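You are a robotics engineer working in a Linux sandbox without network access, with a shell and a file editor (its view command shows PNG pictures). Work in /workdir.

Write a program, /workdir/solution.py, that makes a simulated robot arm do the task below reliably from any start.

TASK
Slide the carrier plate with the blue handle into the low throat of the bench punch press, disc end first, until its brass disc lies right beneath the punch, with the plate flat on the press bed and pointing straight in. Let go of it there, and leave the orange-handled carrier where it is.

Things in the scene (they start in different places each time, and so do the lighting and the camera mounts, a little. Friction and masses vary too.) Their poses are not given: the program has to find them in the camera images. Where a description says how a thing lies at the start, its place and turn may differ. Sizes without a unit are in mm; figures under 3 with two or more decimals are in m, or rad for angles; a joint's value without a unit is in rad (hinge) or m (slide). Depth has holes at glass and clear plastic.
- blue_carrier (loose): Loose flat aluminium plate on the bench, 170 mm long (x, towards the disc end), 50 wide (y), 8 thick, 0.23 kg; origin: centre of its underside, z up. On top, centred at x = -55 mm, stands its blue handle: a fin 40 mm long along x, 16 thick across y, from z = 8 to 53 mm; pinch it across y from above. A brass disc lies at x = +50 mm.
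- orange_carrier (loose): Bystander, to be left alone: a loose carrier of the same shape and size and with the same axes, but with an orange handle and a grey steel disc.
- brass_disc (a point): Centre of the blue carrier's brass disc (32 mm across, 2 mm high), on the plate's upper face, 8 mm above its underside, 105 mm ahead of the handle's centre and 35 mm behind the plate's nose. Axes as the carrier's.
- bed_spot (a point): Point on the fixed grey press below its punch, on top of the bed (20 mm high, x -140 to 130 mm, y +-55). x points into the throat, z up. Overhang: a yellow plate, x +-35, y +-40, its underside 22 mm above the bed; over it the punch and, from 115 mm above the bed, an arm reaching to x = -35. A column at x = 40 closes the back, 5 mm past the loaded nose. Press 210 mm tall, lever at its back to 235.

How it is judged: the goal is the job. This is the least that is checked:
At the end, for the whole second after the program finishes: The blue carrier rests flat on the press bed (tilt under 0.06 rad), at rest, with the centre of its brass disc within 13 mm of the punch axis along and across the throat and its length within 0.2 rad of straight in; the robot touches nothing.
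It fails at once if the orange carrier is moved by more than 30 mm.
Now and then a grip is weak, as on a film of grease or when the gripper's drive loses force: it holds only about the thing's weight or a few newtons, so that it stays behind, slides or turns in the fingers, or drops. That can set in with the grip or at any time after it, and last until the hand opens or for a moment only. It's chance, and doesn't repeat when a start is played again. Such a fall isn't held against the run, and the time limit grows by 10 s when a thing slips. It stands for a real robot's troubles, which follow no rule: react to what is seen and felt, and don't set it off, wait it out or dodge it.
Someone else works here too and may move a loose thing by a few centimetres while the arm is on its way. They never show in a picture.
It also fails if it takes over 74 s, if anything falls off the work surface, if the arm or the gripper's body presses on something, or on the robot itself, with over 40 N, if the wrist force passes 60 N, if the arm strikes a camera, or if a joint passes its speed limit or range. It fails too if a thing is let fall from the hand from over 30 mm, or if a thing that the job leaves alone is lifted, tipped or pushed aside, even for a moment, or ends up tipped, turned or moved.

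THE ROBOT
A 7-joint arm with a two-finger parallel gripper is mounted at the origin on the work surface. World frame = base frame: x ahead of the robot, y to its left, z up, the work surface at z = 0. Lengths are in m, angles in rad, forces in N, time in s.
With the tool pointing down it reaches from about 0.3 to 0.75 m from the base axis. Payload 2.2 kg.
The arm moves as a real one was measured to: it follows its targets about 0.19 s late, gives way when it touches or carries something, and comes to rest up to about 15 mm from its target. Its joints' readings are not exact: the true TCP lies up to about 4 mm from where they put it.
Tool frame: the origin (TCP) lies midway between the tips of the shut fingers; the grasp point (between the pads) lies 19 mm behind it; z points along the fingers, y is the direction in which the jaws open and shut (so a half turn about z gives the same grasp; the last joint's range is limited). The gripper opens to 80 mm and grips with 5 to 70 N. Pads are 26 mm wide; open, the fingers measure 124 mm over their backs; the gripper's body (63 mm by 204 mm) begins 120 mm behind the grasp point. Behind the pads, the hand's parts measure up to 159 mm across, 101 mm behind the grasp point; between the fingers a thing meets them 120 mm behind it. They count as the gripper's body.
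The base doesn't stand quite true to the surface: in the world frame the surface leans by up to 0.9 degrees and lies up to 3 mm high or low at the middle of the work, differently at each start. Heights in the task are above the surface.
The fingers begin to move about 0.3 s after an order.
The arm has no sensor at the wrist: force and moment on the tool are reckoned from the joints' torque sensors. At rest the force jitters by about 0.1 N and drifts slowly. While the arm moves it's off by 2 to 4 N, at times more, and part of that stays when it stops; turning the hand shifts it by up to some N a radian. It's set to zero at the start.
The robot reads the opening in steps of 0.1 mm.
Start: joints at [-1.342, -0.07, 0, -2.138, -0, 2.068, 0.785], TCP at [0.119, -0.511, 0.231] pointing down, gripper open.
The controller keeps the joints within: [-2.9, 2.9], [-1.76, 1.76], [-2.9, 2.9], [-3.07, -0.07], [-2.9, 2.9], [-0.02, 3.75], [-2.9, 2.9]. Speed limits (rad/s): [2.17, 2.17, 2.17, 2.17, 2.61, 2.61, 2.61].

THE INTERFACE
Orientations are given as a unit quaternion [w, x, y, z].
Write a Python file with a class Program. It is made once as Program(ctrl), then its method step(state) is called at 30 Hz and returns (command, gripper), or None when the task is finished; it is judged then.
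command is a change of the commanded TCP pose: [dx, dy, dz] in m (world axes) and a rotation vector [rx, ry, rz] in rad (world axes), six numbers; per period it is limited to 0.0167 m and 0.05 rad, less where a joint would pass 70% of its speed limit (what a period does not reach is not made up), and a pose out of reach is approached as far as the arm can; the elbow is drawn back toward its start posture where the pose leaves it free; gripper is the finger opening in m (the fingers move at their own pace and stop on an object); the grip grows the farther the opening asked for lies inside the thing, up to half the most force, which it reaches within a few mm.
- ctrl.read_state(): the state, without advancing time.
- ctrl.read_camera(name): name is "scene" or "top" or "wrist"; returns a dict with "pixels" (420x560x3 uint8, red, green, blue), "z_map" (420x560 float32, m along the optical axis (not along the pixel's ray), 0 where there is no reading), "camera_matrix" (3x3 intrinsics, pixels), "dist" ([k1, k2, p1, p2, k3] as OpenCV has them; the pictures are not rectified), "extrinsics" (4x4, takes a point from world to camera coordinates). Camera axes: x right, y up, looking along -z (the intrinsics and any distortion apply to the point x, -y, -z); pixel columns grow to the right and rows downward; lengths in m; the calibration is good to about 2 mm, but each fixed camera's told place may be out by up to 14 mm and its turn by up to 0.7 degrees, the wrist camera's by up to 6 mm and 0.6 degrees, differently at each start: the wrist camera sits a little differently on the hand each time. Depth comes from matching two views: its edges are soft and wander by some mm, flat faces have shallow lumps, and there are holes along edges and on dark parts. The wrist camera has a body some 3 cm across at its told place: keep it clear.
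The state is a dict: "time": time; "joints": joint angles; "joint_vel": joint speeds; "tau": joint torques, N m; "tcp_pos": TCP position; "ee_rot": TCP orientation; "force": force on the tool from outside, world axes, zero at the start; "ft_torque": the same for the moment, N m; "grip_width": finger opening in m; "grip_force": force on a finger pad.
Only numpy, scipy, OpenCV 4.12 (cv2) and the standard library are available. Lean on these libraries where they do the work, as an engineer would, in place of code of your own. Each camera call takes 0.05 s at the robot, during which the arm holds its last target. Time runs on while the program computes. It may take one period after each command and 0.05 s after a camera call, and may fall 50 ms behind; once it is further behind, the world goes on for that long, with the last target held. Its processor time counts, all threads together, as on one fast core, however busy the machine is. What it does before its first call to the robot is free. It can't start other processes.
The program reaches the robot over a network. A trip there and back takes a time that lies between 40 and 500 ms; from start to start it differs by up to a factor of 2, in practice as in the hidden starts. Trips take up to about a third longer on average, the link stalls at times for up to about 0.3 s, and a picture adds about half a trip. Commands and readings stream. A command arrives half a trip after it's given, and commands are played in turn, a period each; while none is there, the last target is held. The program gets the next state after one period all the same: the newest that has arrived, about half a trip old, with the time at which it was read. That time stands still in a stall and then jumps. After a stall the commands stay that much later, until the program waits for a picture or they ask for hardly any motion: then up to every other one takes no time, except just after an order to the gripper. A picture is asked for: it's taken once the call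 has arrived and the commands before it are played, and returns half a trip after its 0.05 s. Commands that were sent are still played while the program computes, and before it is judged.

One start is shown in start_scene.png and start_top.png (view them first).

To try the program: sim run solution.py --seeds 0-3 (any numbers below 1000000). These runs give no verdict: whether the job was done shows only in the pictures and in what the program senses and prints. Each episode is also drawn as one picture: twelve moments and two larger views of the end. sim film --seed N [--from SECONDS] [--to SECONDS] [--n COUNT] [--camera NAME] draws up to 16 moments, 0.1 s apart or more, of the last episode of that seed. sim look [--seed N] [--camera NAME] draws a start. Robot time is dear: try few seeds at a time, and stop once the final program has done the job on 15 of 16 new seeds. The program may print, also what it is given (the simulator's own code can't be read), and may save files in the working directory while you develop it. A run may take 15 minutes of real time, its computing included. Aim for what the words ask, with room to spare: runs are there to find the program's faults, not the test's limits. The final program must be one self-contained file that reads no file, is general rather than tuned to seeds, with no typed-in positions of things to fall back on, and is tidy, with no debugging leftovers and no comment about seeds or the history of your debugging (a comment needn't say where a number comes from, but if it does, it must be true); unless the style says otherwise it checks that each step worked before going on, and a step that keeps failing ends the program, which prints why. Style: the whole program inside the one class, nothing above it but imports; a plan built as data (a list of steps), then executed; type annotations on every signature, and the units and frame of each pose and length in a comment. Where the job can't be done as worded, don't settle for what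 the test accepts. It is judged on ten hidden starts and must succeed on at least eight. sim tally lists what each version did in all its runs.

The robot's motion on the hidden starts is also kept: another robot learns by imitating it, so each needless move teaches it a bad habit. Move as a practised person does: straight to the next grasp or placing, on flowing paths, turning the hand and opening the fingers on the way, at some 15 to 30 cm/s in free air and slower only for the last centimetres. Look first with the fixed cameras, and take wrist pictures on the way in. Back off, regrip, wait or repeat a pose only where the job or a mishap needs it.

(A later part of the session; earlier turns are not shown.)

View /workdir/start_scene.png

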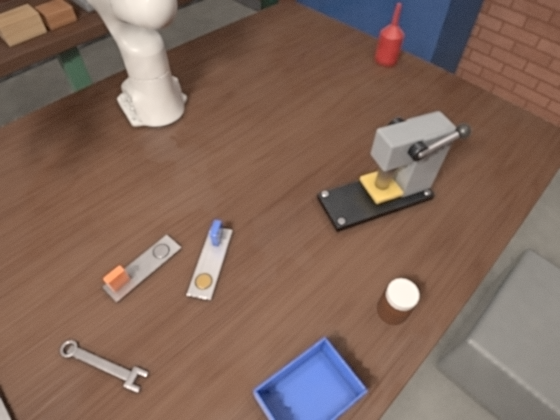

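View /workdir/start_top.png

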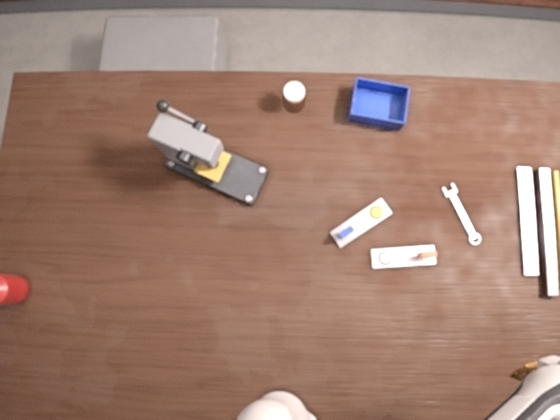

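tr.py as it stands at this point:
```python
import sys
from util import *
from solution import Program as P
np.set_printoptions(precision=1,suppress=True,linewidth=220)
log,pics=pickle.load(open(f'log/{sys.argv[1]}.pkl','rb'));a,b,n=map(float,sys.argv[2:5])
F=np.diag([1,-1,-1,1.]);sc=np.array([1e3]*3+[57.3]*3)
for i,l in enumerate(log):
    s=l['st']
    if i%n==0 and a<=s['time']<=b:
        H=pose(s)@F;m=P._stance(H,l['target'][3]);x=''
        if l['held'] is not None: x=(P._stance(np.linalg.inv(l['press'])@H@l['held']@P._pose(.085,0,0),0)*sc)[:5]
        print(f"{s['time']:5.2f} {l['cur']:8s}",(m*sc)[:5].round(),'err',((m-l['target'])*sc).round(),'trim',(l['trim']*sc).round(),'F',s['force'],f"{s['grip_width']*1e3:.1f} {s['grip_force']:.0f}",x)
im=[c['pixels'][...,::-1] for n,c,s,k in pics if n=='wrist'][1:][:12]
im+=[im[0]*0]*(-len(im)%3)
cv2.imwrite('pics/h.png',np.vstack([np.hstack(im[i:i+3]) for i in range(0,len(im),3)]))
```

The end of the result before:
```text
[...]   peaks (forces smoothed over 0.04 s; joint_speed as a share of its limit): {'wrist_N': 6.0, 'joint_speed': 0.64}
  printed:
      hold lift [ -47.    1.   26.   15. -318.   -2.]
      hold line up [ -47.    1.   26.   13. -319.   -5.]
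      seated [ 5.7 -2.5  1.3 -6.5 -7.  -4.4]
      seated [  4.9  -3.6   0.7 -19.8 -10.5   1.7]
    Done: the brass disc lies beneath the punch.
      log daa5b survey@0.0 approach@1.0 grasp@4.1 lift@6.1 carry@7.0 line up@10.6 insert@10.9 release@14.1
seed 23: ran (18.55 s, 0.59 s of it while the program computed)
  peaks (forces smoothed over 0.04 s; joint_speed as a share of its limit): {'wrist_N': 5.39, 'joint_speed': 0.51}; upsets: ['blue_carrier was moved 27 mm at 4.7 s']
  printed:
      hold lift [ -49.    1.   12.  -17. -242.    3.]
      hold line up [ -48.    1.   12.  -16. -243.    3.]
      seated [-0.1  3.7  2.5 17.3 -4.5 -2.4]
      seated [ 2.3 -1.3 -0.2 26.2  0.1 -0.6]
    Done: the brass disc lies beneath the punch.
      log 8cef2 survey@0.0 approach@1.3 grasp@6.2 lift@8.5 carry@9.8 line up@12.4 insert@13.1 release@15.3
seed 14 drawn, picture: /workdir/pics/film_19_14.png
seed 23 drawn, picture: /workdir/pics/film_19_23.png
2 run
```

```bash
cd /workdir; python3 tr.py 8cef2 5.3 17 3 | cut -c1-200; python3 tr.py daa5b 10.5 15 3
```

View /workdir/pics/film_19_23.png

```text
 5.37 approach [ 578. -166.  148.  183.  -17.] err [-111.  -64.   33.  -24.    1.    1.] trim [-1. -2.  1.  0. -0. -0.] F [-5.5 -4.9 -0.7] 50.0 0 
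 5.45 approach [ 594. -154.  144.  189.  -17.] err [-104.  -59.   34.  -19.    1.    1.] trim [-1. -2.  1.  0. -0. -0.] F [-4.7 -5.2 -0.3] 50.0 0 
 5.55 approach [ 615. -138.  138.  196.  -18.] err [-89. -48.  30. -12.   0.   1.] trim [-1. -2.  1.  0. -0. -0.] F [-4.5 -3.2  1.1] 50.0 0 
 5.65 approach [ 636. -122.  131.  201.  -18.] err [-71. -33.  25.  -7.  -0.   1.] trim [-1. -2.  1.  0. -0. -0.] F [-4.2 -2.   0.5] 50.0 0 
 5.75 grasp    [ 655. -107.  124.  205.  -19.] err [-53. -19.  18.  -3.  -1.   1.] trim [ 0. -3.  1. -0.  0. -0.] F [-3.9 -2.3  0.3] 50.0 0 
 6.47 grasp    [698. -90. 101. 209. -19.] err [-13.  -5.  -2.   1.  -2.  -0.] trim [ 1. -3.  3. -1.  1. -0.] F [-2.7 -3.7  1. ] 50.0 0 
 6.56 grasp    [699. -90. 102. 209. -19.] err [-20. -11.   3.   1.  -4.  -1.] trim [ 2. -3.  4. -1.  1. -0.] F [-2.6 -3.6  0.2] 50.0 0 
 6.67 grasp    [699. -90. 102. 209. -19.] err [-29. -17.  14.   1.  -5.  -1.] trim [ 3. -3.  4. -1.  1. -0.] F [-2.9 -4.2  0.1] 50.0 0 
 6.74 grasp    [700. -90. 103. 209. -19.] err [-34. -20.  28.   0.  -6.  -1.] trim [ 3. -3.  4. -1.  1. -0.] F [-2.9 -4.4 -0.2] 50.0 0 
 6.86 grasp    [703. -89. 103. 209. -19.] err [-33. -20.  43.   1.  -6.  -1.] trim [ 3. -3.  4. -1.  1. -0.] F [-4.3 -4.7 -0.7] 50.0 0 
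 6.97 grasp    [711. -85. 101. 209. -17.] err [-26. -17.  52.   1.  -5.  -1.] trim [ 3. -2.  4. -1.  1. -0.] F [-3.6 -5.3 -0.3] 50.0 0 
 7.06 grasp    [719. -80.  97. 209. -16.] err [-17. -12.  57.   1.  -3.  -1.] trim [ 3. -2.  4. -1.  1. -0.] F [-2.8 -4.6  0.5] 50.0 0 
 7.06 grasp    [719. -80.  97. 209. -16.] err [-17. -12.  61.   1.  -3.  -1.] trim [ 3. -2.  3. -1.  1. -0.] F [-2.8 -4.6  0.5] 50.0 0 
 7.06 grasp    [719. -80.  97. 209. -16.] err [-17. -12.  64.   1.  -3.  -1.] trim [ 3. -2.  3. -1.  1. -0.] F [-2.8 -4.6  0.5] 50.0 0 
 7.36 grasp    [734. -64.  54. 208. -13.] err [-3.  4. 21. -0. -0. -0.] trim [ 3. -4.  3. -1.  1. -0.] F [-1.6 -2.9  1.3] 50.0 0 
 7.47 grasp    [733. -63.  42. 208. -13.] err [-4.  5.  8. -0. -0. -0.] trim [ 3. -5.  3. -1.  1. -0.] F [-2.4 -3.8 -0.3] 50.0 0 
 7.58 grasp    [733. -64.  37. 208. -13.] err [-3.  4.  3. -0. -0. -0.] trim [ 4. -6.  4. -1.  1. -0.] F [-2.7 -3.8  1.4] 50.0 0 
 7.62 grasp    [733. -64.  35. 208. -13.] err [-3.  4.  2. -1. -0. -0.] trim [ 4. -6.  5. -1.  1. -0.] F [-2.4 -2.9  2. ] 50.0 0 
 7.77 grasp    [733. -64.  30. 208. -13.] err [-3.  4. -3. -1. -0. -0.] trim [ 5. -7.  6. -1.  1. -0.] F [-2.1 -2.7  2.7] 50.0 0 
 7.88 grasp    [732. -64.  26. 208. -13.] err [-4.  4. -7. -1. -0. -0.] trim [ 5. -7.  8. -1.  1.  0.] F [-2.1 -2.6  2.8] 50.0 0 
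 7.97 grasp    [732. -64.  24. 208. -13.] err [-4.  4. -9. -1. -0. -1.] trim [ 6. -8. 10. -1.  1.  0.] F [-2.6 -2.3  2.2] 50.0 0 
 8.08 grasp    [732. -65.  24. 207. -13.] err [ -4.   3. -10.  -1.  -0.  -0.] trim [ 6. -8. 11. -1.  1.  0.] F [-2.5 -2.5  2. ] 50.0 0 
 8.17 grasp    [733. -66.  24. 207. -13.] err [-4.  2. -9. -1. -0. -0.] trim [ 7. -8. 12. -1.  1.  0.] F [-3.  -2.2  2.1] 48.4 0 
 8.28 grasp    [733. -66.  24. 207. -13.] err [-3.  2. -9. -1. -0. -0.] trim [ 7. -8. 13. -0.  1.  0.] F [-2.6 -2.4  1.9] 38.3 0 
 8.35 grasp    [733. -67.  24. 207. -13.] err [-3.  2. -9. -1. -0. -0.] trim [ 7. -8. 14. -0.  1.  0.] F [-2.9 -2.3  1.8] 31.8 0 
 8.47 grasp    [733. -67.  24. 207. -13.] err [-3.  1. -9. -1. -0. -0.] trim [ 7. -8. 15. -0.  1.  0.] F [-2.5 -2.4  1.5] 19.3 1 
 8.54 lift     [734. -67.  24. 207. -13.] err [ -2.   1. -10.  -1.  -0.  -0.] trim [ 7. -8. 15. -0.  1.  0.] F [-2.4  0.2  1.9] 14.4 35 [-224.7 -165.1  -18.4  146.1    0.5]
 8.65 lift     [734. -67.  24. 207. -13.] err [ -2.   1. -17.  -1.   0.  -0.] trim [ 7. -8. 16. -0.  1.  0.] F [-2.1 -1.7  0.4] 14.4 35 [-224.7 -165.1  -18.3  146.1    0.5]
 8.78 lift     [734. -67.  24. 207. -13.] err [ -2.   1. -30.  -1.   0.  -0.] trim [ 8. -8. 17. -0.  1.  0.] F [-2.1 -1.8  0.2] 14.4 35 [-224.7 -165.2  -18.3  146.1    0.5]
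 8.88 lift     [734. -67.  24. 207. -13.] err [ -2.   1. -49.  -1.   0.  -0.] trim [ 8. -9. 18.  0.  1.  0.] F [-2.  -2.  -0.2] 14.4 35 [-224.7 -165.2  -18.3  146.1    0.5]
 8.97 lift     [734. -67.  24. 207. -13.] err [ -2.   1. -65.  -1.   0.  -0.] trim [ 8. -9. 19.  0.  1.  0.] F [-2.2 -2.1 -0.3] 14.4 35 [-224.7 -165.2  -18.2  146.1    0.5]
 9.02 lift     [734. -67.  24. 207. -13.] err [ -2.   1. -75.  -1.   0.  -0.] trim [ 8. -9. 20.  0.  1.  1.] F [-2.4 -1.9 -0.6] 14.4 35 [-224.7 -165.2  -18.2  146.1    0.5]
 9.18 lift     [735. -67.  25. 207. -13.] err [ -2.   1. -76.  -1.   0.  -0.] trim [ 8. -9. 21.  0.  1.  1.] F [-3.1 -1.7 -4.2] 14.4 35 [-224.4 -166.1  -17.1  146.1    0.7]
 9.92 carry    [745. -67. 133. 209. -11.] err [ 9.  0. 31.  0.  2.  0.] trim [ 7. -9. 19.  0.  1.  0.] F [-3.  -3.5 -3.5] 14.4 35 [-220.5 -180.5   94.1  148.6    2.9]
 9.99 carry    [744. -67. 132. 209. -11.] err [13. -3. 30.  1.  2.  0.] trim [ 5. -9. 15.  0.  0.  0.] F [-2.4 -3.  -3.7] 14.4 35 [-220.6 -180.2   93.1  148.6    2.8]
10.12 carry    [744. -67. 130. 209. -11.] err [19. -9. 29.  1.  2.  0.] trim [ 4. -9. 12.  0.  0.  0.] F [-1.2 -2.3 -2.7] 14.4 35 [-220.8 -179.7   91.5  148.6    2.7]
10.21 carry    [744. -67. 129. 209. -11.] err [ 32. -18.  29.   3.   2.   1.] trim [  3. -10.   8.   0.   0.   0.] F [-0.8 -2.4 -1.6] 14.4 35 [-220.9 -179.5   90.8  148.6    2.6]
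10.31 carry    [742. -66. 126. 209. -12.] err [ 48. -28.  27.   8.   1.   1.] trim [  3. -10.   5.  -0.   0.   0.] F [-1.3 -4.1 -1.9] 14.4 35 [-221.3 -177.8   88.2  148.7    2.3]
10.40 carry    [742. -65. 118. 209. -12.] err [ 68. -36.  20.  15.   1.   1.] trim [  3. -10.   4.  -0.  -0.   0.] F [-1.4 -2.7 -2.1] 14.4 35 [-219.5 -177.2   80.8  148.7    2.3]
10.51 carry    [742. -60. 108. 208. -11.] err [ 84. -39.  11.  22.   2.   1.] trim [  1. -11.   5.  -0.  -0.   0.] F [-1.4 -3.9 -1.1] 14.4 35 [-215.1 -173.6   70.   148.1    2.5]
10.59 carry    [739. -54. 101. 207. -11.] err [ 96. -37.   5.  28.   2.   1.] trim [ -0. -12.   7.  -0.  -0.   0.] F [-2.2 -4.7 -1.7] 14.4 35 [-209.6 -166.    62.5  146.9    2.7]
10.65 carry    [735. -48.  97. 206. -11.] err [106. -34.   2.  34.   2.   1.] trim [ -1. -13.   8.   0.  -0.   0.] F [-1.1 -4.  -1.9] 14.4 35 [-203.7 -156.5   57.9  145.3    2.9]
10.65 carry    [735. -48.  97. 206. -11.] err [119. -37.   2.  42.   2.   1.] trim [ -3. -14.   9.   0.  -1.   0.] F [-1.1 -4.  -1.9] 14.4 35 [-203.7 -156.5   57.9  145.3    2.9]
10.90 carry    [703. -18.  96. 192. -11.] err [99. -9.  2. 36.  3. -1.] trim [ -3. -14.   9.   0.  -1.   0.] F [-0.7 -1.8 -1.7] 14.4 35 [-171.   -90.2   56.3  131.4    3.2]
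11.02 carry    [682. -17.  97. 187. -12.] err [89. -9.  4. 38.  1. -1.] trim [ -3. -14.   9.   0.  -1.   1.] F [-2.  -2.3 -2.6] 14.4 35 [-171.   -62.9   60.7  126.1    2. ]
11.11 carry    [669. -20.  97. 183. -12.] err [ 87. -12.   5.  41.   1.  -0.] trim [ -3. -14.   9.   0.  -1.   1.] F [-2.  -3.2 -3.7] 14.4 35 [-171.3  -47.4   62.2  121.9    1.4]
11.19 carry    [658. -22.  97. 177. -13.] err [ 87. -15.   5.  43.   0.  -0.] trim [ -4. -14.   9.   1.  -1.   1.] F [-2.6 -3.6 -1.4] 14.4 35 [-168.   -32.9   62.3  116.6    1. ]
11.31 carry    [643. -24.  96. 169. -13.] err [ 81. -17.   4.  42.  -0.  -1.] trim [ -4. -14.   9.   1.  -1.   1.] F [-4.1 -3.7 -3.1] 14.4 35 [-159.7  -12.8   62.4  108.5    0.5]
11.43 carry    [627. -24.  95. 161. -14.] err [ 76. -16.   4.  42.  -0.  -0.] trim [ -4. -14.   9.   1.  -1.   1.] F [-4.3 -1.6 -2.8] 14.4 35 [-147.8    5.2   63.   100.1    0. ]
11.50 carry    [618. -24.  95. 155. -14.] err [ 77. -14.   5.  43.  -1.  -0.] trim [ -4. -13.   9.   1.  -1.   1.] F [-3.6 -4.6 -1.7] 14.4 35 [-139.    15.2   63.3   94.6   -0.2]
11.62 carry    [604. -23.  94. 147. -14.] err [ 73. -12.   5.  42.  -1.  -0.] trim [ -4. -13.   9.   1.  -1.   1.] F [-4.  -2.8 -2.7] 14.4 35 [-125.    27.7   63.4   86.    -0.4]
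11.71 carry    [594. -23.  94. 140. -14.] err [ 72. -10.   5.  43.  -1.   0.] trim [ -5. -13.   9.   1.  -1.   1.] F [-3.9 -2.2 -2.9] 14.4 35 [-114.3   34.8   63.2   79.2   -0.6]
11.80 carry    [584. -24.  93. 133. -15.] err [70. -9.  4. 44. -1.  0.] trim [ -5. -12.   9.   1.  -1.   1.] F [-3.5 -2.3 -1.9] 14.4 35 [-104.4   39.5   62.8   72.4   -0.7]
11.92 carry    [571. -25.  92. 124. -15.] err [67. -7.  4. 42. -1.  1.] trim [ -5. -12.   9.   1.  -1.   1.] F [-5.9 -1.3 -1.9] 14.4 35 [-93.   42.5  62.2  63.7  -0.8]
12.02 carry    [560. -26.  91. 117. -15.] err [65. -6.  4. 42. -1.  1.] trim [ -5. -12.   9.   1.  -0.   1.] F [-5.2 -1.3 -2.5] 14.4 35 [-84.3  42.5  61.5  56.2  -0.9]
12.10 carry    [551. -28.  91. 111. -15.] err [64. -4.  4. 43. -1.  1.] trim [ -6. -11.   9.   1.  -0.   1.] F [-6.1  0.5 -2.3] 14.4 35 [-78.2  40.9  61.   50.   -0.9]
12.19 carry    [541. -29.  90. 104. -15.] err [60. -4.  3. 41. -1.  1.] trim [ -6. -11.   9.   1.  -0.   1.] F [-6.9 -0.5 -3.9] 14.4 35 [-72.7  37.6  60.3  43.2  -0.9]
12.28 carry    [532. -31.  90.  97. -15.] err [53. -5.  3. 36. -1.  1.] trim [ -6. -10.   9.   1.  -0.   1.] F [-6.1 -0.2 -3.1] 14.4 35 [-69.   32.8  59.6  36.4  -0.8]
12.42 line up  [518. -35.  89.  87. -15.] err [39. -8.  2. 26. -1.  1.] trim [-5. -9.  8.  1. -0.  0.] F [-4.4  0.7 -2.2] 14.4 35 [-61.5  27.8  51.8  26.4  -1.8]
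13.21 insert   [472. -44.  90.  60. -14.] err [ -7. -16.   5.  -0.  -0.   1.] trim [-4. -5.  8.  1. -0.  0.] F [-6.5  2.9 -4.3] 14.4 35 [-77.4   4.   51.1  -0.2  -0.9]
13.32 insert   [472. -44.  90.  60. -14.] err [ -7. -15.  10.  -1.  -0.   1.] trim [-2. -2.  7.  2. -0. -0.] F [-6.3  2.8 -4.4] 14.4 35 [-77.4   3.8  51.1  -0.3  -0.9]
13.43 insert   [472. -44.  90.  60. -14.] err [ -8. -13.  18.  -0.  -1.   1.] trim [-1.  0.  7.  2. -0. -0.] F [-6.4  2.  -4.4] 14.4 35 [-77.3   3.7  51.1  -0.3  -0.9]
13.47 insert   [473. -43.  90.  60. -14.] err [ -9. -11.  26.  -0.  -1.   1.] trim [-1.  2.  6.  2. -0. -0.] F [-7.   1.9 -4.4] 14.4 35 [-77.1   3.6  51.1  -0.3  -0.9]
13.60 insert   [473. -42.  89.  61. -14.] err [-9. -7. 34. -0. -1.  1.] trim [-0.  3.  6.  2. -0. -0.] F [-6.6  1.7 -4.2] 14.4 35 [-75.5   4.6  50.2  -0.1  -0.8]
13.67 insert   [472. -40.  88.  61. -14.] err [-10.  -5.  42.  -0.  -1.   0.] trim [ 0.  3.  6.  2. -0. -0.] F [-7.1  1.2 -2.6] 14.4 35 [-74.4   6.3  48.7   0.1  -0.7]
13.83 insert   [472. -37.  80.  61. -13.] err [-14.  -9.  38.   0.  -0.   0.] trim [ 1.  4.  7.  2. -0. -0.] F [-7.4  1.5 -2.2] 14.4 35 [-71.9   8.3  39.5   0.4  -0.3]
13.93 insert   [475. -38.  73.  61. -13.] err [-16. -17.  31.   0.  -0.  -0.] trim [ 2.  4.  7.  2. -0. -0.] F [-8.9  0.3 -2.1] 14.4 35 [-70.9   6.3  32.2   0.4  -0.1]
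13.98 insert   [476. -38.  69.  61. -13.] err [-19. -25.  28.   0.  -0.  -0.] trim [ 2.  5.  7.  2. -0. -0.] F [-7.8 -0.5 -1.9] 14.4 35 [-70.6   5.3  28.3   0.4  -0. ]
14.12 insert   [477. -39.  59.  61. -13.] err [-22. -34.  18.   1.   0.  -1.] trim [ 2.  5.  7.  1. -0. -0.] F [-8.   1.2 -1.5] 14.4 35 [-70.2   3.5  17.5   0.4   0.1]
14.21 insert   [479. -35.  52.  62. -13.] err [-24. -39.  11.   1.   0.  -0.] trim [ 3.  5.  7.  1. -0. -0.] F [-8.8 -0.  -3.8] 14.4 35 [-66.6   4.1  10.4   0.7   0.2]
14.32 insert   [484. -26.  46.  62. -13.] err [-24. -37.   6.   1.   0.  -0.] trim [ 3.  5.  8.  1. -0. -0.] F [-9.1  0.9 -3.6] 14.4 35 [-55.8   5.5   5.    0.9   0.2]
14.43 insert   [490. -15.  45.  62. -13.] err [-22. -34.   5.   1.   0.  -0.] trim [ 4.  5.  8.  1. -0. -0.] F [-8.1  0.4 -3.1] 14.4 35 [-43.4   5.6   3.8   0.9   0.1]
14.53 insert   [495.  -6.  45.  62. -13.] err [-22. -33.   5.   1.  -0.  -0.] trim [ 4.  5.  7.  1. -0. -0.] F [-7.6  2.  -2.3] 14.4 35 [-33.    5.5   4.6   0.9  -0. ]
14.64 insert   [501.   5.  46.  62. -13.] err [-20. -30.   6.   1.  -0.  -0.] trim [ 4.  4.  7.  1. -0. -0.] F [-8.1  2.  -1.9] 14.4 35 [-20.7   5.3   6.1   0.9  -0.3]
14.73 insert   [505.  13.  46.  62. -14.] err [-19. -29.   7.   1.  -0.  -0.] trim [ 4.  4.  6.  1. -0. -0.] F [-8.4  0.4 -4.7] 14.4 35 [-11.7   4.9   7.2   0.8  -0.4]
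14.83 insert   [510.  21.  46.  61. -14.] err [-18. -26.   8.   1.  -1.  -0.] trim [ 5.  3.  5.  1. -0. -0.] F [-6.8  0.7 -3.2] 14.4 35 [-2.3  4.4  7.9  0.7 -0.6]
14.93 insert   [514.  29.  46.  61. -14.] err [-15. -21.   8.   1.  -1.  -0.] trim [ 5.  3.  4.  1. -0. -0.] F [-6.   0.4 -3.5] 14.4 35 [ 6.9  4.   8.   0.6 -0.7]
15.03 insert   [519.  37.  45.  61. -14.] err [-11. -15.   7.   1.  -1.  -0.] trim [ 5.  2.  3.  1.  0. -0.] F [-6.5 -0.  -3.7] 14.4 35 [15.8  4.   7.3  0.6 -0.7]
15.14 insert   [523.  44.  44.  62. -14.] err [-7. -8.  6.  1. -1. -0.] trim [ 5.  2.  2.  0.  0. -0.] F [-6.3  0.7 -3.7] 14.4 35 [24.6  4.2  5.7  0.8 -0.6]
15.19 insert   [525.  47.  43.  62. -14.] err [-5. -5.  5.  1. -0. -0.] trim [ 5.  1.  2.  0.  0. -0.] F [-6.6  1.3 -3.6] 14.4 35 [28.2  4.2  4.9  0.9 -0.5]
15.31 release  [528.  53.  41.  62. -13.] err [-2.  1.  3.  1. -0. -0.] trim [ 5.  0.  1.  0.  0. -0.] F [-7.1  2.  -2.4] 14.4 35 
15.43 release  [531.  56.  41.  62. -13.] err [ 1.  4.  2.  1. -0. -0.] trim [ 4. -1.  1. -0.  0. -0.] F [-7.7  1.9 -0.7] 14.4 35 
15.53 release  [533.  57.  41.  62. -13.] err [ 3.  5.  2.  1. -0. -0.] trim [ 3. -3.  1. -0.  0.  0.] F [-8.4  2.7  0.7] 14.4 35 
15.61 release  [534.  57.  41.  62. -13.] err [ 4.  5.  2.  1. -0. -0.] trim [ 2. -3.  1. -0.  0.  0.] F [-9.3  2.1  0.3] 14.4 35 
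15.74 release  [534.  57.  41.  61. -13.] err [ 4.  5.  2.  1. -0. -0.] trim [ 2. -4.  1. -0.  0.  0.] F [-9.7  2.6  0.3] 14.4 35 
15.84 release  [534.  57.  41.  61. -13.] err [ 4.  5.  2.  1. -0. -0.] trim [ 1. -5.  1. -0.  0.  0.] F [-9.4  2.5  0.2] 14.4 35 
15.93 release  [534.  57.  41.  61. -13.] err [ 4.  4.  2.  1. -0. -0.] trim [ 1. -5.  0. -0.  0.  0.] F [-9.8  2.4  0.4] 16.8 0 
15.98 release  [534.  56.  41.  61. -13.] err [ 5.  5. -2.  0. -0. -0.] trim [ 0. -5.  0. -0.  0.  0.] F [-9.   3.   0.1] 21.4 0 
16.12 release  [535.  55.  41.  61. -13.] err [  7.   6. -13.   0.  -0.  -0.] trim [-0. -5. -0. -0.  0.  0.] F [-7.8  3.3 -0.4] 34.3 0 
16.18 release  [535.  54.  41.  61. -13.] err [ 10.  10. -30.   0.  -0.  -0.] trim [-1. -5. -0. -0.  0.  0.] F [-7.4  3.4 -0.3] 40.0 0 
16.30 release  [535.  54.  41.  61. -13.] err [ 13.  14. -49.   0.  -0.  -0.] trim [-1. -5. -1. -1.  0.  0.] F [-7.3  3.6  0. ] 48.9 0 
16.43 release  [535.  53.  41.  61. -13.] err [ 15.  18. -65.   0.  -0.  -0.] trim [-2. -5. -1. -1.  0.  0.] F [-6.9  4.1 -0.9] 49.9 0 
16.52 release  [535.  50.  43.  61. -13.] err [ 17.  18. -72.   0.   0.  -0.] trim [-3. -5. -1. -1.  0.  0.] F [-6.5  3.7 -1.4] 50.0 0 
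16.58 release  [533.  47.  47.  61. -13.] err [ 15.  15. -72.   0.   0.  -0.] trim [-3. -4. -0. -1.  0.  0.] F [-6.7  3.4 -3.3] 50.0 0 
10.55 line up  [535.  48.  97.  76. -18.] err [-21. -20.   5. -20.  -0.   0.] trim [11.  2.  5. -1. -1. -0.] F [-1.3 -0.9 -2. ] 14.1 35 [-72.6 -13.3  51.8 -18.8   0.1]
11.02 insert   [556.  66.  90.  95. -17.] err [-1. -1. -0. -1.  0. -0.] trim [11.  3.  5. -1. -1. -0.] F [ 0.4  2.5 -2.4] 14.1 35 [-48.3   6.6  44.7  -0.1   0.4]
11.11 insert   [557.  65.  89.  95. -17.] err [-1.  1.  3. -0.  0. -0.] trim [10.  3.  6. -1. -1. -0.] F [-0.1  2.5 -2.7] 14.1 35 [-48.7   6.8  43.6   0.3   0.4]
11.21 insert   [557.  65.  89.  95. -17.] err [-3.  4. 10.  0.  0. -0.] trim [10.  3.  7. -1. -1. -0.] F [-0.7  2.8 -2.9] 14.1 35 [-49.3   6.9  43.3   0.3   0.5]
11.31 insert   [557.  64.  89.  95. -17.] err [-4.  7. 18.  0.  0. -1.] trim [10.  4.  7. -1. -1. -0.] F [-0.4  3.2 -3.2] 14.1 35 [-50.4   6.4  43.4   0.2   0.4]
11.40 insert   [558.  61.  88.  95. -17.] err [-6.  8. 25.  0.  0. -1.] trim [10.  4.  7. -1. -1. -0.] F [ 0.2  4.  -3.3] 14.1 35 [-53.5   5.6  42.7  -0.1   0.4]
11.52 insert   [558.  54.  85.  94. -17.] err [-6.  5. 30. -1.  0. -1.] trim [10.  5.  6. -1. -1. -0.] F [-0.3  3.  -1.7] 14.1 35 [-59.6   4.1  39.7  -0.7   0.3]
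11.59 insert   [559.  50.  82.  94. -17.] err [-6. -1. 35. -1.  0. -1.] trim [10.  7.  6. -1. -1. -0.] F [ 0.8  2.7 -1.4] 14.1 35 [-63.6   3.2  36.5  -1.    0.3]
11.72 insert   [560.  45.  76.  93. -17.] err [ -4. -15.  30.  -1.   0.  -0.] trim [10.  9.  5. -1. -1. -0.] F [ 0.3  1.9 -1.9] 14.1 35 [-68.9   1.2  30.2  -1.3   0.4]
11.82 insert   [563.  42.  70.  93. -17.] err [  0. -28.  25.  -1.   1.  -0.] trim [10. 11.  5. -0. -1. -0.] F [-0.   0.9 -2.3] 14.1 35 [-72.5  -2.1  23.8  -1.5   0.6]
11.92 insert   [566.  40.  63.  93. -17.] err [  3. -38.  17.  -2.   1.  -0.] trim [ 9. 13.  5. -0. -1. -0.] F [ 0.1  0.  -2.4] 14.1 35 [-74.4  -4.5  16.   -1.7   0.7]
12.02 insert   [566.  46.  54.  93. -17.] err [  3. -41.   9.  -1.   0.  -0.] trim [ 9. 14.  5.  0. -1. -0.] F [-0.  -1.9 -2.6] 14.1 35 [-68.1  -4.4   7.8  -1.5   0.4]
12.12 insert   [564.  60.  47.  93. -18.] err [  3. -36.   2.  -1.  -0.   0.] trim [ 9. 14.  6.  0. -1. -0.] F [ 0.9  0.7 -2.5] 14.1 35 [-53.5  -2.7   1.9  -1.1  -0.1]
12.20 insert   [564.  73.  44.  93. -18.] err [  2. -33.  -1.  -1.  -1.   0.] trim [ 9. 14.  7.  0. -1. -0.] F [-0.7 -0.8  0.6] 14.1 35 [-40.9  -3.    0.5  -1.2  -0.6]
12.31 insert   [563.  86.  45.  93. -19.] err [  3. -28.   0.  -1.  -1.   0.] trim [ 9. 14.  7.  1. -1. -0.] F [-0.4 -0.5 -2.1] 14.1 35 [-27.   -3.7   2.4  -1.2  -1. ]
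12.40 insert   [562.  96.  45.  93. -19.] err [  2. -27.   1.  -1.  -1.   1.] trim [ 9. 14.  7.  1. -1. -1.] F [ 0.3 -1.4 -1.1] 14.1 35 [-16.9  -2.8   3.   -1.1  -1.2]
12.52 insert   [561. 107.  45.  93. -19.] err [  2. -25.   1.  -1.  -1.   1.] trim [ 9. 13.  7.  1. -0. -1.] F [ 1.4 -0.2 -1. ] 14.1 35 [-5.7 -2.6  3.6 -1.1 -1.3]
12.62 insert   [561. 116.  45.  93. -19.] err [  2. -23.   2.  -1.  -1.   1.] trim [ 8. 13.  7.  1. -0. -1.] F [ 1.6 -1.6 -1.2] 14.1 35 [ 3.2 -2.9  3.9 -1.1 -1.3]
12.71 insert   [561. 125.  45.  93. -19.] err [  2. -20.   2.  -1.  -1.   1.] trim [ 8. 13.  7.  1.  0. -1.] F [ 0.7 -0.6 -0. ] 14.1 35 [11.4 -3.1  4.  -1.  -1.3]
12.80 insert   [560. 133.  45.  93. -19.] err [  2. -14.   2.  -1.  -1.   0.] trim [ 8. 13.  6.  1.  0. -1.] F [-0.5  1.2  1.2] 14.1 35 [19.7 -3.2  4.1 -1.  -1.3]
12.90 insert   [560. 142.  45.  93. -19.] err [ 1. -6.  2. -1. -1.  0.] trim [ 8. 12.  6.  2.  0. -1.] F [-0.3  1.2  0.9] 14.1 35 [28.8 -3.2  4.  -1.  -1.3]
13.00 insert   [559. 151.  45.  93. -19.] err [ 1.  2.  2. -1. -1.  0.] trim [ 8. 10.  6.  2.  1. -1.] F [-0.4  0.2 -0.1] 14.1 35 [37.4 -3.   3.9 -0.9 -1.2]
13.10 insert   [560. 155.  45.  94. -19.] err [ 1.  6.  2. -1. -1. -0.] trim [ 8.  7.  5.  2.  1. -1.] F [-1.9 -3.4  4.3] 14.0 35 [41.2 -3.6  2.9 -0.9 -1. ]
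13.18 insert   [560. 155.  45.  94. -19.] err [ 1.  6.  2. -1. -1. -0.] trim [ 8.  5.  5.  2.  1. -1.] F [-1.4 -2.   3.3] 14.0 35 [41.2 -3.9  2.9 -0.9 -0.9]
13.31 insert   [560. 155.  45.  94. -19.] err [ 1.  6.  2. -1. -1. -0.] trim [ 7.  4.  5.  2.  1. -1.] F [-1.7 -1.7  4.4] 14.0 35 [41.1 -3.6  2.6 -0.8 -0.8]
13.38 insert   [560. 154.  45.  94. -18.] err [ 1.  6.  2. -1. -1. -0.] trim [ 7.  3.  5.  2.  1. -1.] F [-1.7 -0.5  4.6] 14.0 35 [41.  -3.4  2.4 -0.7 -0.7]
13.51 insert   [560. 154.  45.  94. -18.] err [ 1.  6.  2. -0. -1. -0.] trim [ 7.  3.  5.  2.  1. -1.] F [-1.5 -0.2  4.1] 14.1 35 [40.9 -3.1  2.1 -0.6 -0.6]
13.61 insert   [560. 154.  45.  94. -18.] err [ 1.  6.  2. -0. -1. -0.] trim [ 7.  2.  5.  2.  1. -1.] F [-1.   0.4  4.1] 14.1 35 [40.9 -3.   2.  -0.5 -0.6]
13.71 insert   [560. 154.  45.  94. -18.] err [ 1.  6.  2. -0. -1. -0.] trim [ 7.  2.  4.  2.  1. -1.] F [-0.7  0.5  4. ] 14.1 35 [40.8 -2.9  1.9 -0.4 -0.5]
13.81 insert   [560. 154.  45.  94. -18.] err [ 1.  6.  2. -0. -0. -0.] trim [ 7.  1.  4.  2.  1. -1.] F [-0.8  0.8  4. ] 14.1 35 [40.8 -2.8  1.8 -0.4 -0.5]
13.92 insert   [560. 154.  45.  94. -18.] err [ 1.  6.  2. -0. -0. -0.] trim [ 7.  0.  4.  2.  1. -1.] F [-0.7  0.7  3.9] 14.1 35 [40.7 -2.8  1.7 -0.4 -0.5]
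14.02 insert   [560. 154.  45.  94. -18.] err [ 1.  6.  2. -0. -0. -0.] trim [ 7. -0.  4.  2.  1. -1.] F [-0.7  1.   4.1] 14.1 35 [40.7 -2.7  1.6 -0.4 -0.4]
14.09 release  [560. 154.  45.  94. -18.] err [ 1.  6.  2. -0. -0. -0.] trim [ 6. -1.  4.  2.  1. -1.] F [-0.3  1.2  4.2] 14.1 35 
14.21 release  [560. 154.  45.  94. -18.] err [ 1.  6.  2. -0. -0. -0.] trim [ 6. -1.  4.  2.  1. -1.] F [-0.3  1.6  3.5] 14.1 35 
14.31 release  [560. 154.  45.  94. -18.] err [ 1.  6.  2. -0. -0. -0.] trim [ 6. -2.  3.  2.  1. -1.] F [0.2 1.9 3.2] 14.1 35 
14.42 release  [560. 154.  45.  94. -18.] err [ 1.  6.  2. -0. -0. -0.] trim [ 6. -3.  3.  2.  1. -1.] F [0.5 2.2 2.5] 14.1 35 
14.52 release  [560. 154.  45.  94. -18.] err [ 1.  5.  2. -0. -0. -0.] trim [ 6. -3.  3.  2.  1. -1.] F [-0.1  2.4  2.4] 14.1 35 
14.59 release  [560. 154.  45.  94. -18.] err [ 1.  5.  2. -0. -0. -0.] trim [ 6. -4.  3.  2.  1. -1.] F [0.4 2.6 0.5] 16.0 4 
14.72 release  [558. 152.  43.  94. -18.] err [-0.  4. -2. -0. -0. -0.] trim [ 6. -4.  3.  2.  1. -1.] F [0.6 2.2 0.5] 26.6 0 
14.81 release  [557. 151.  42.  94. -18.] err [ -2.   5. -12.  -0.  -0.   0.] trim [ 6. -4.  3.  2.  1. -1.] F [ 0.4  2.1 -0.4] 35.6 0 
14.92 release  [556. 150.  42.  94. -18.] err [ -2.   9. -27.  -0.   0.   0.] trim [ 7. -4.  4.  2.  1. -1.] F [0.9 2.5 0.3] 46.3 0
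```

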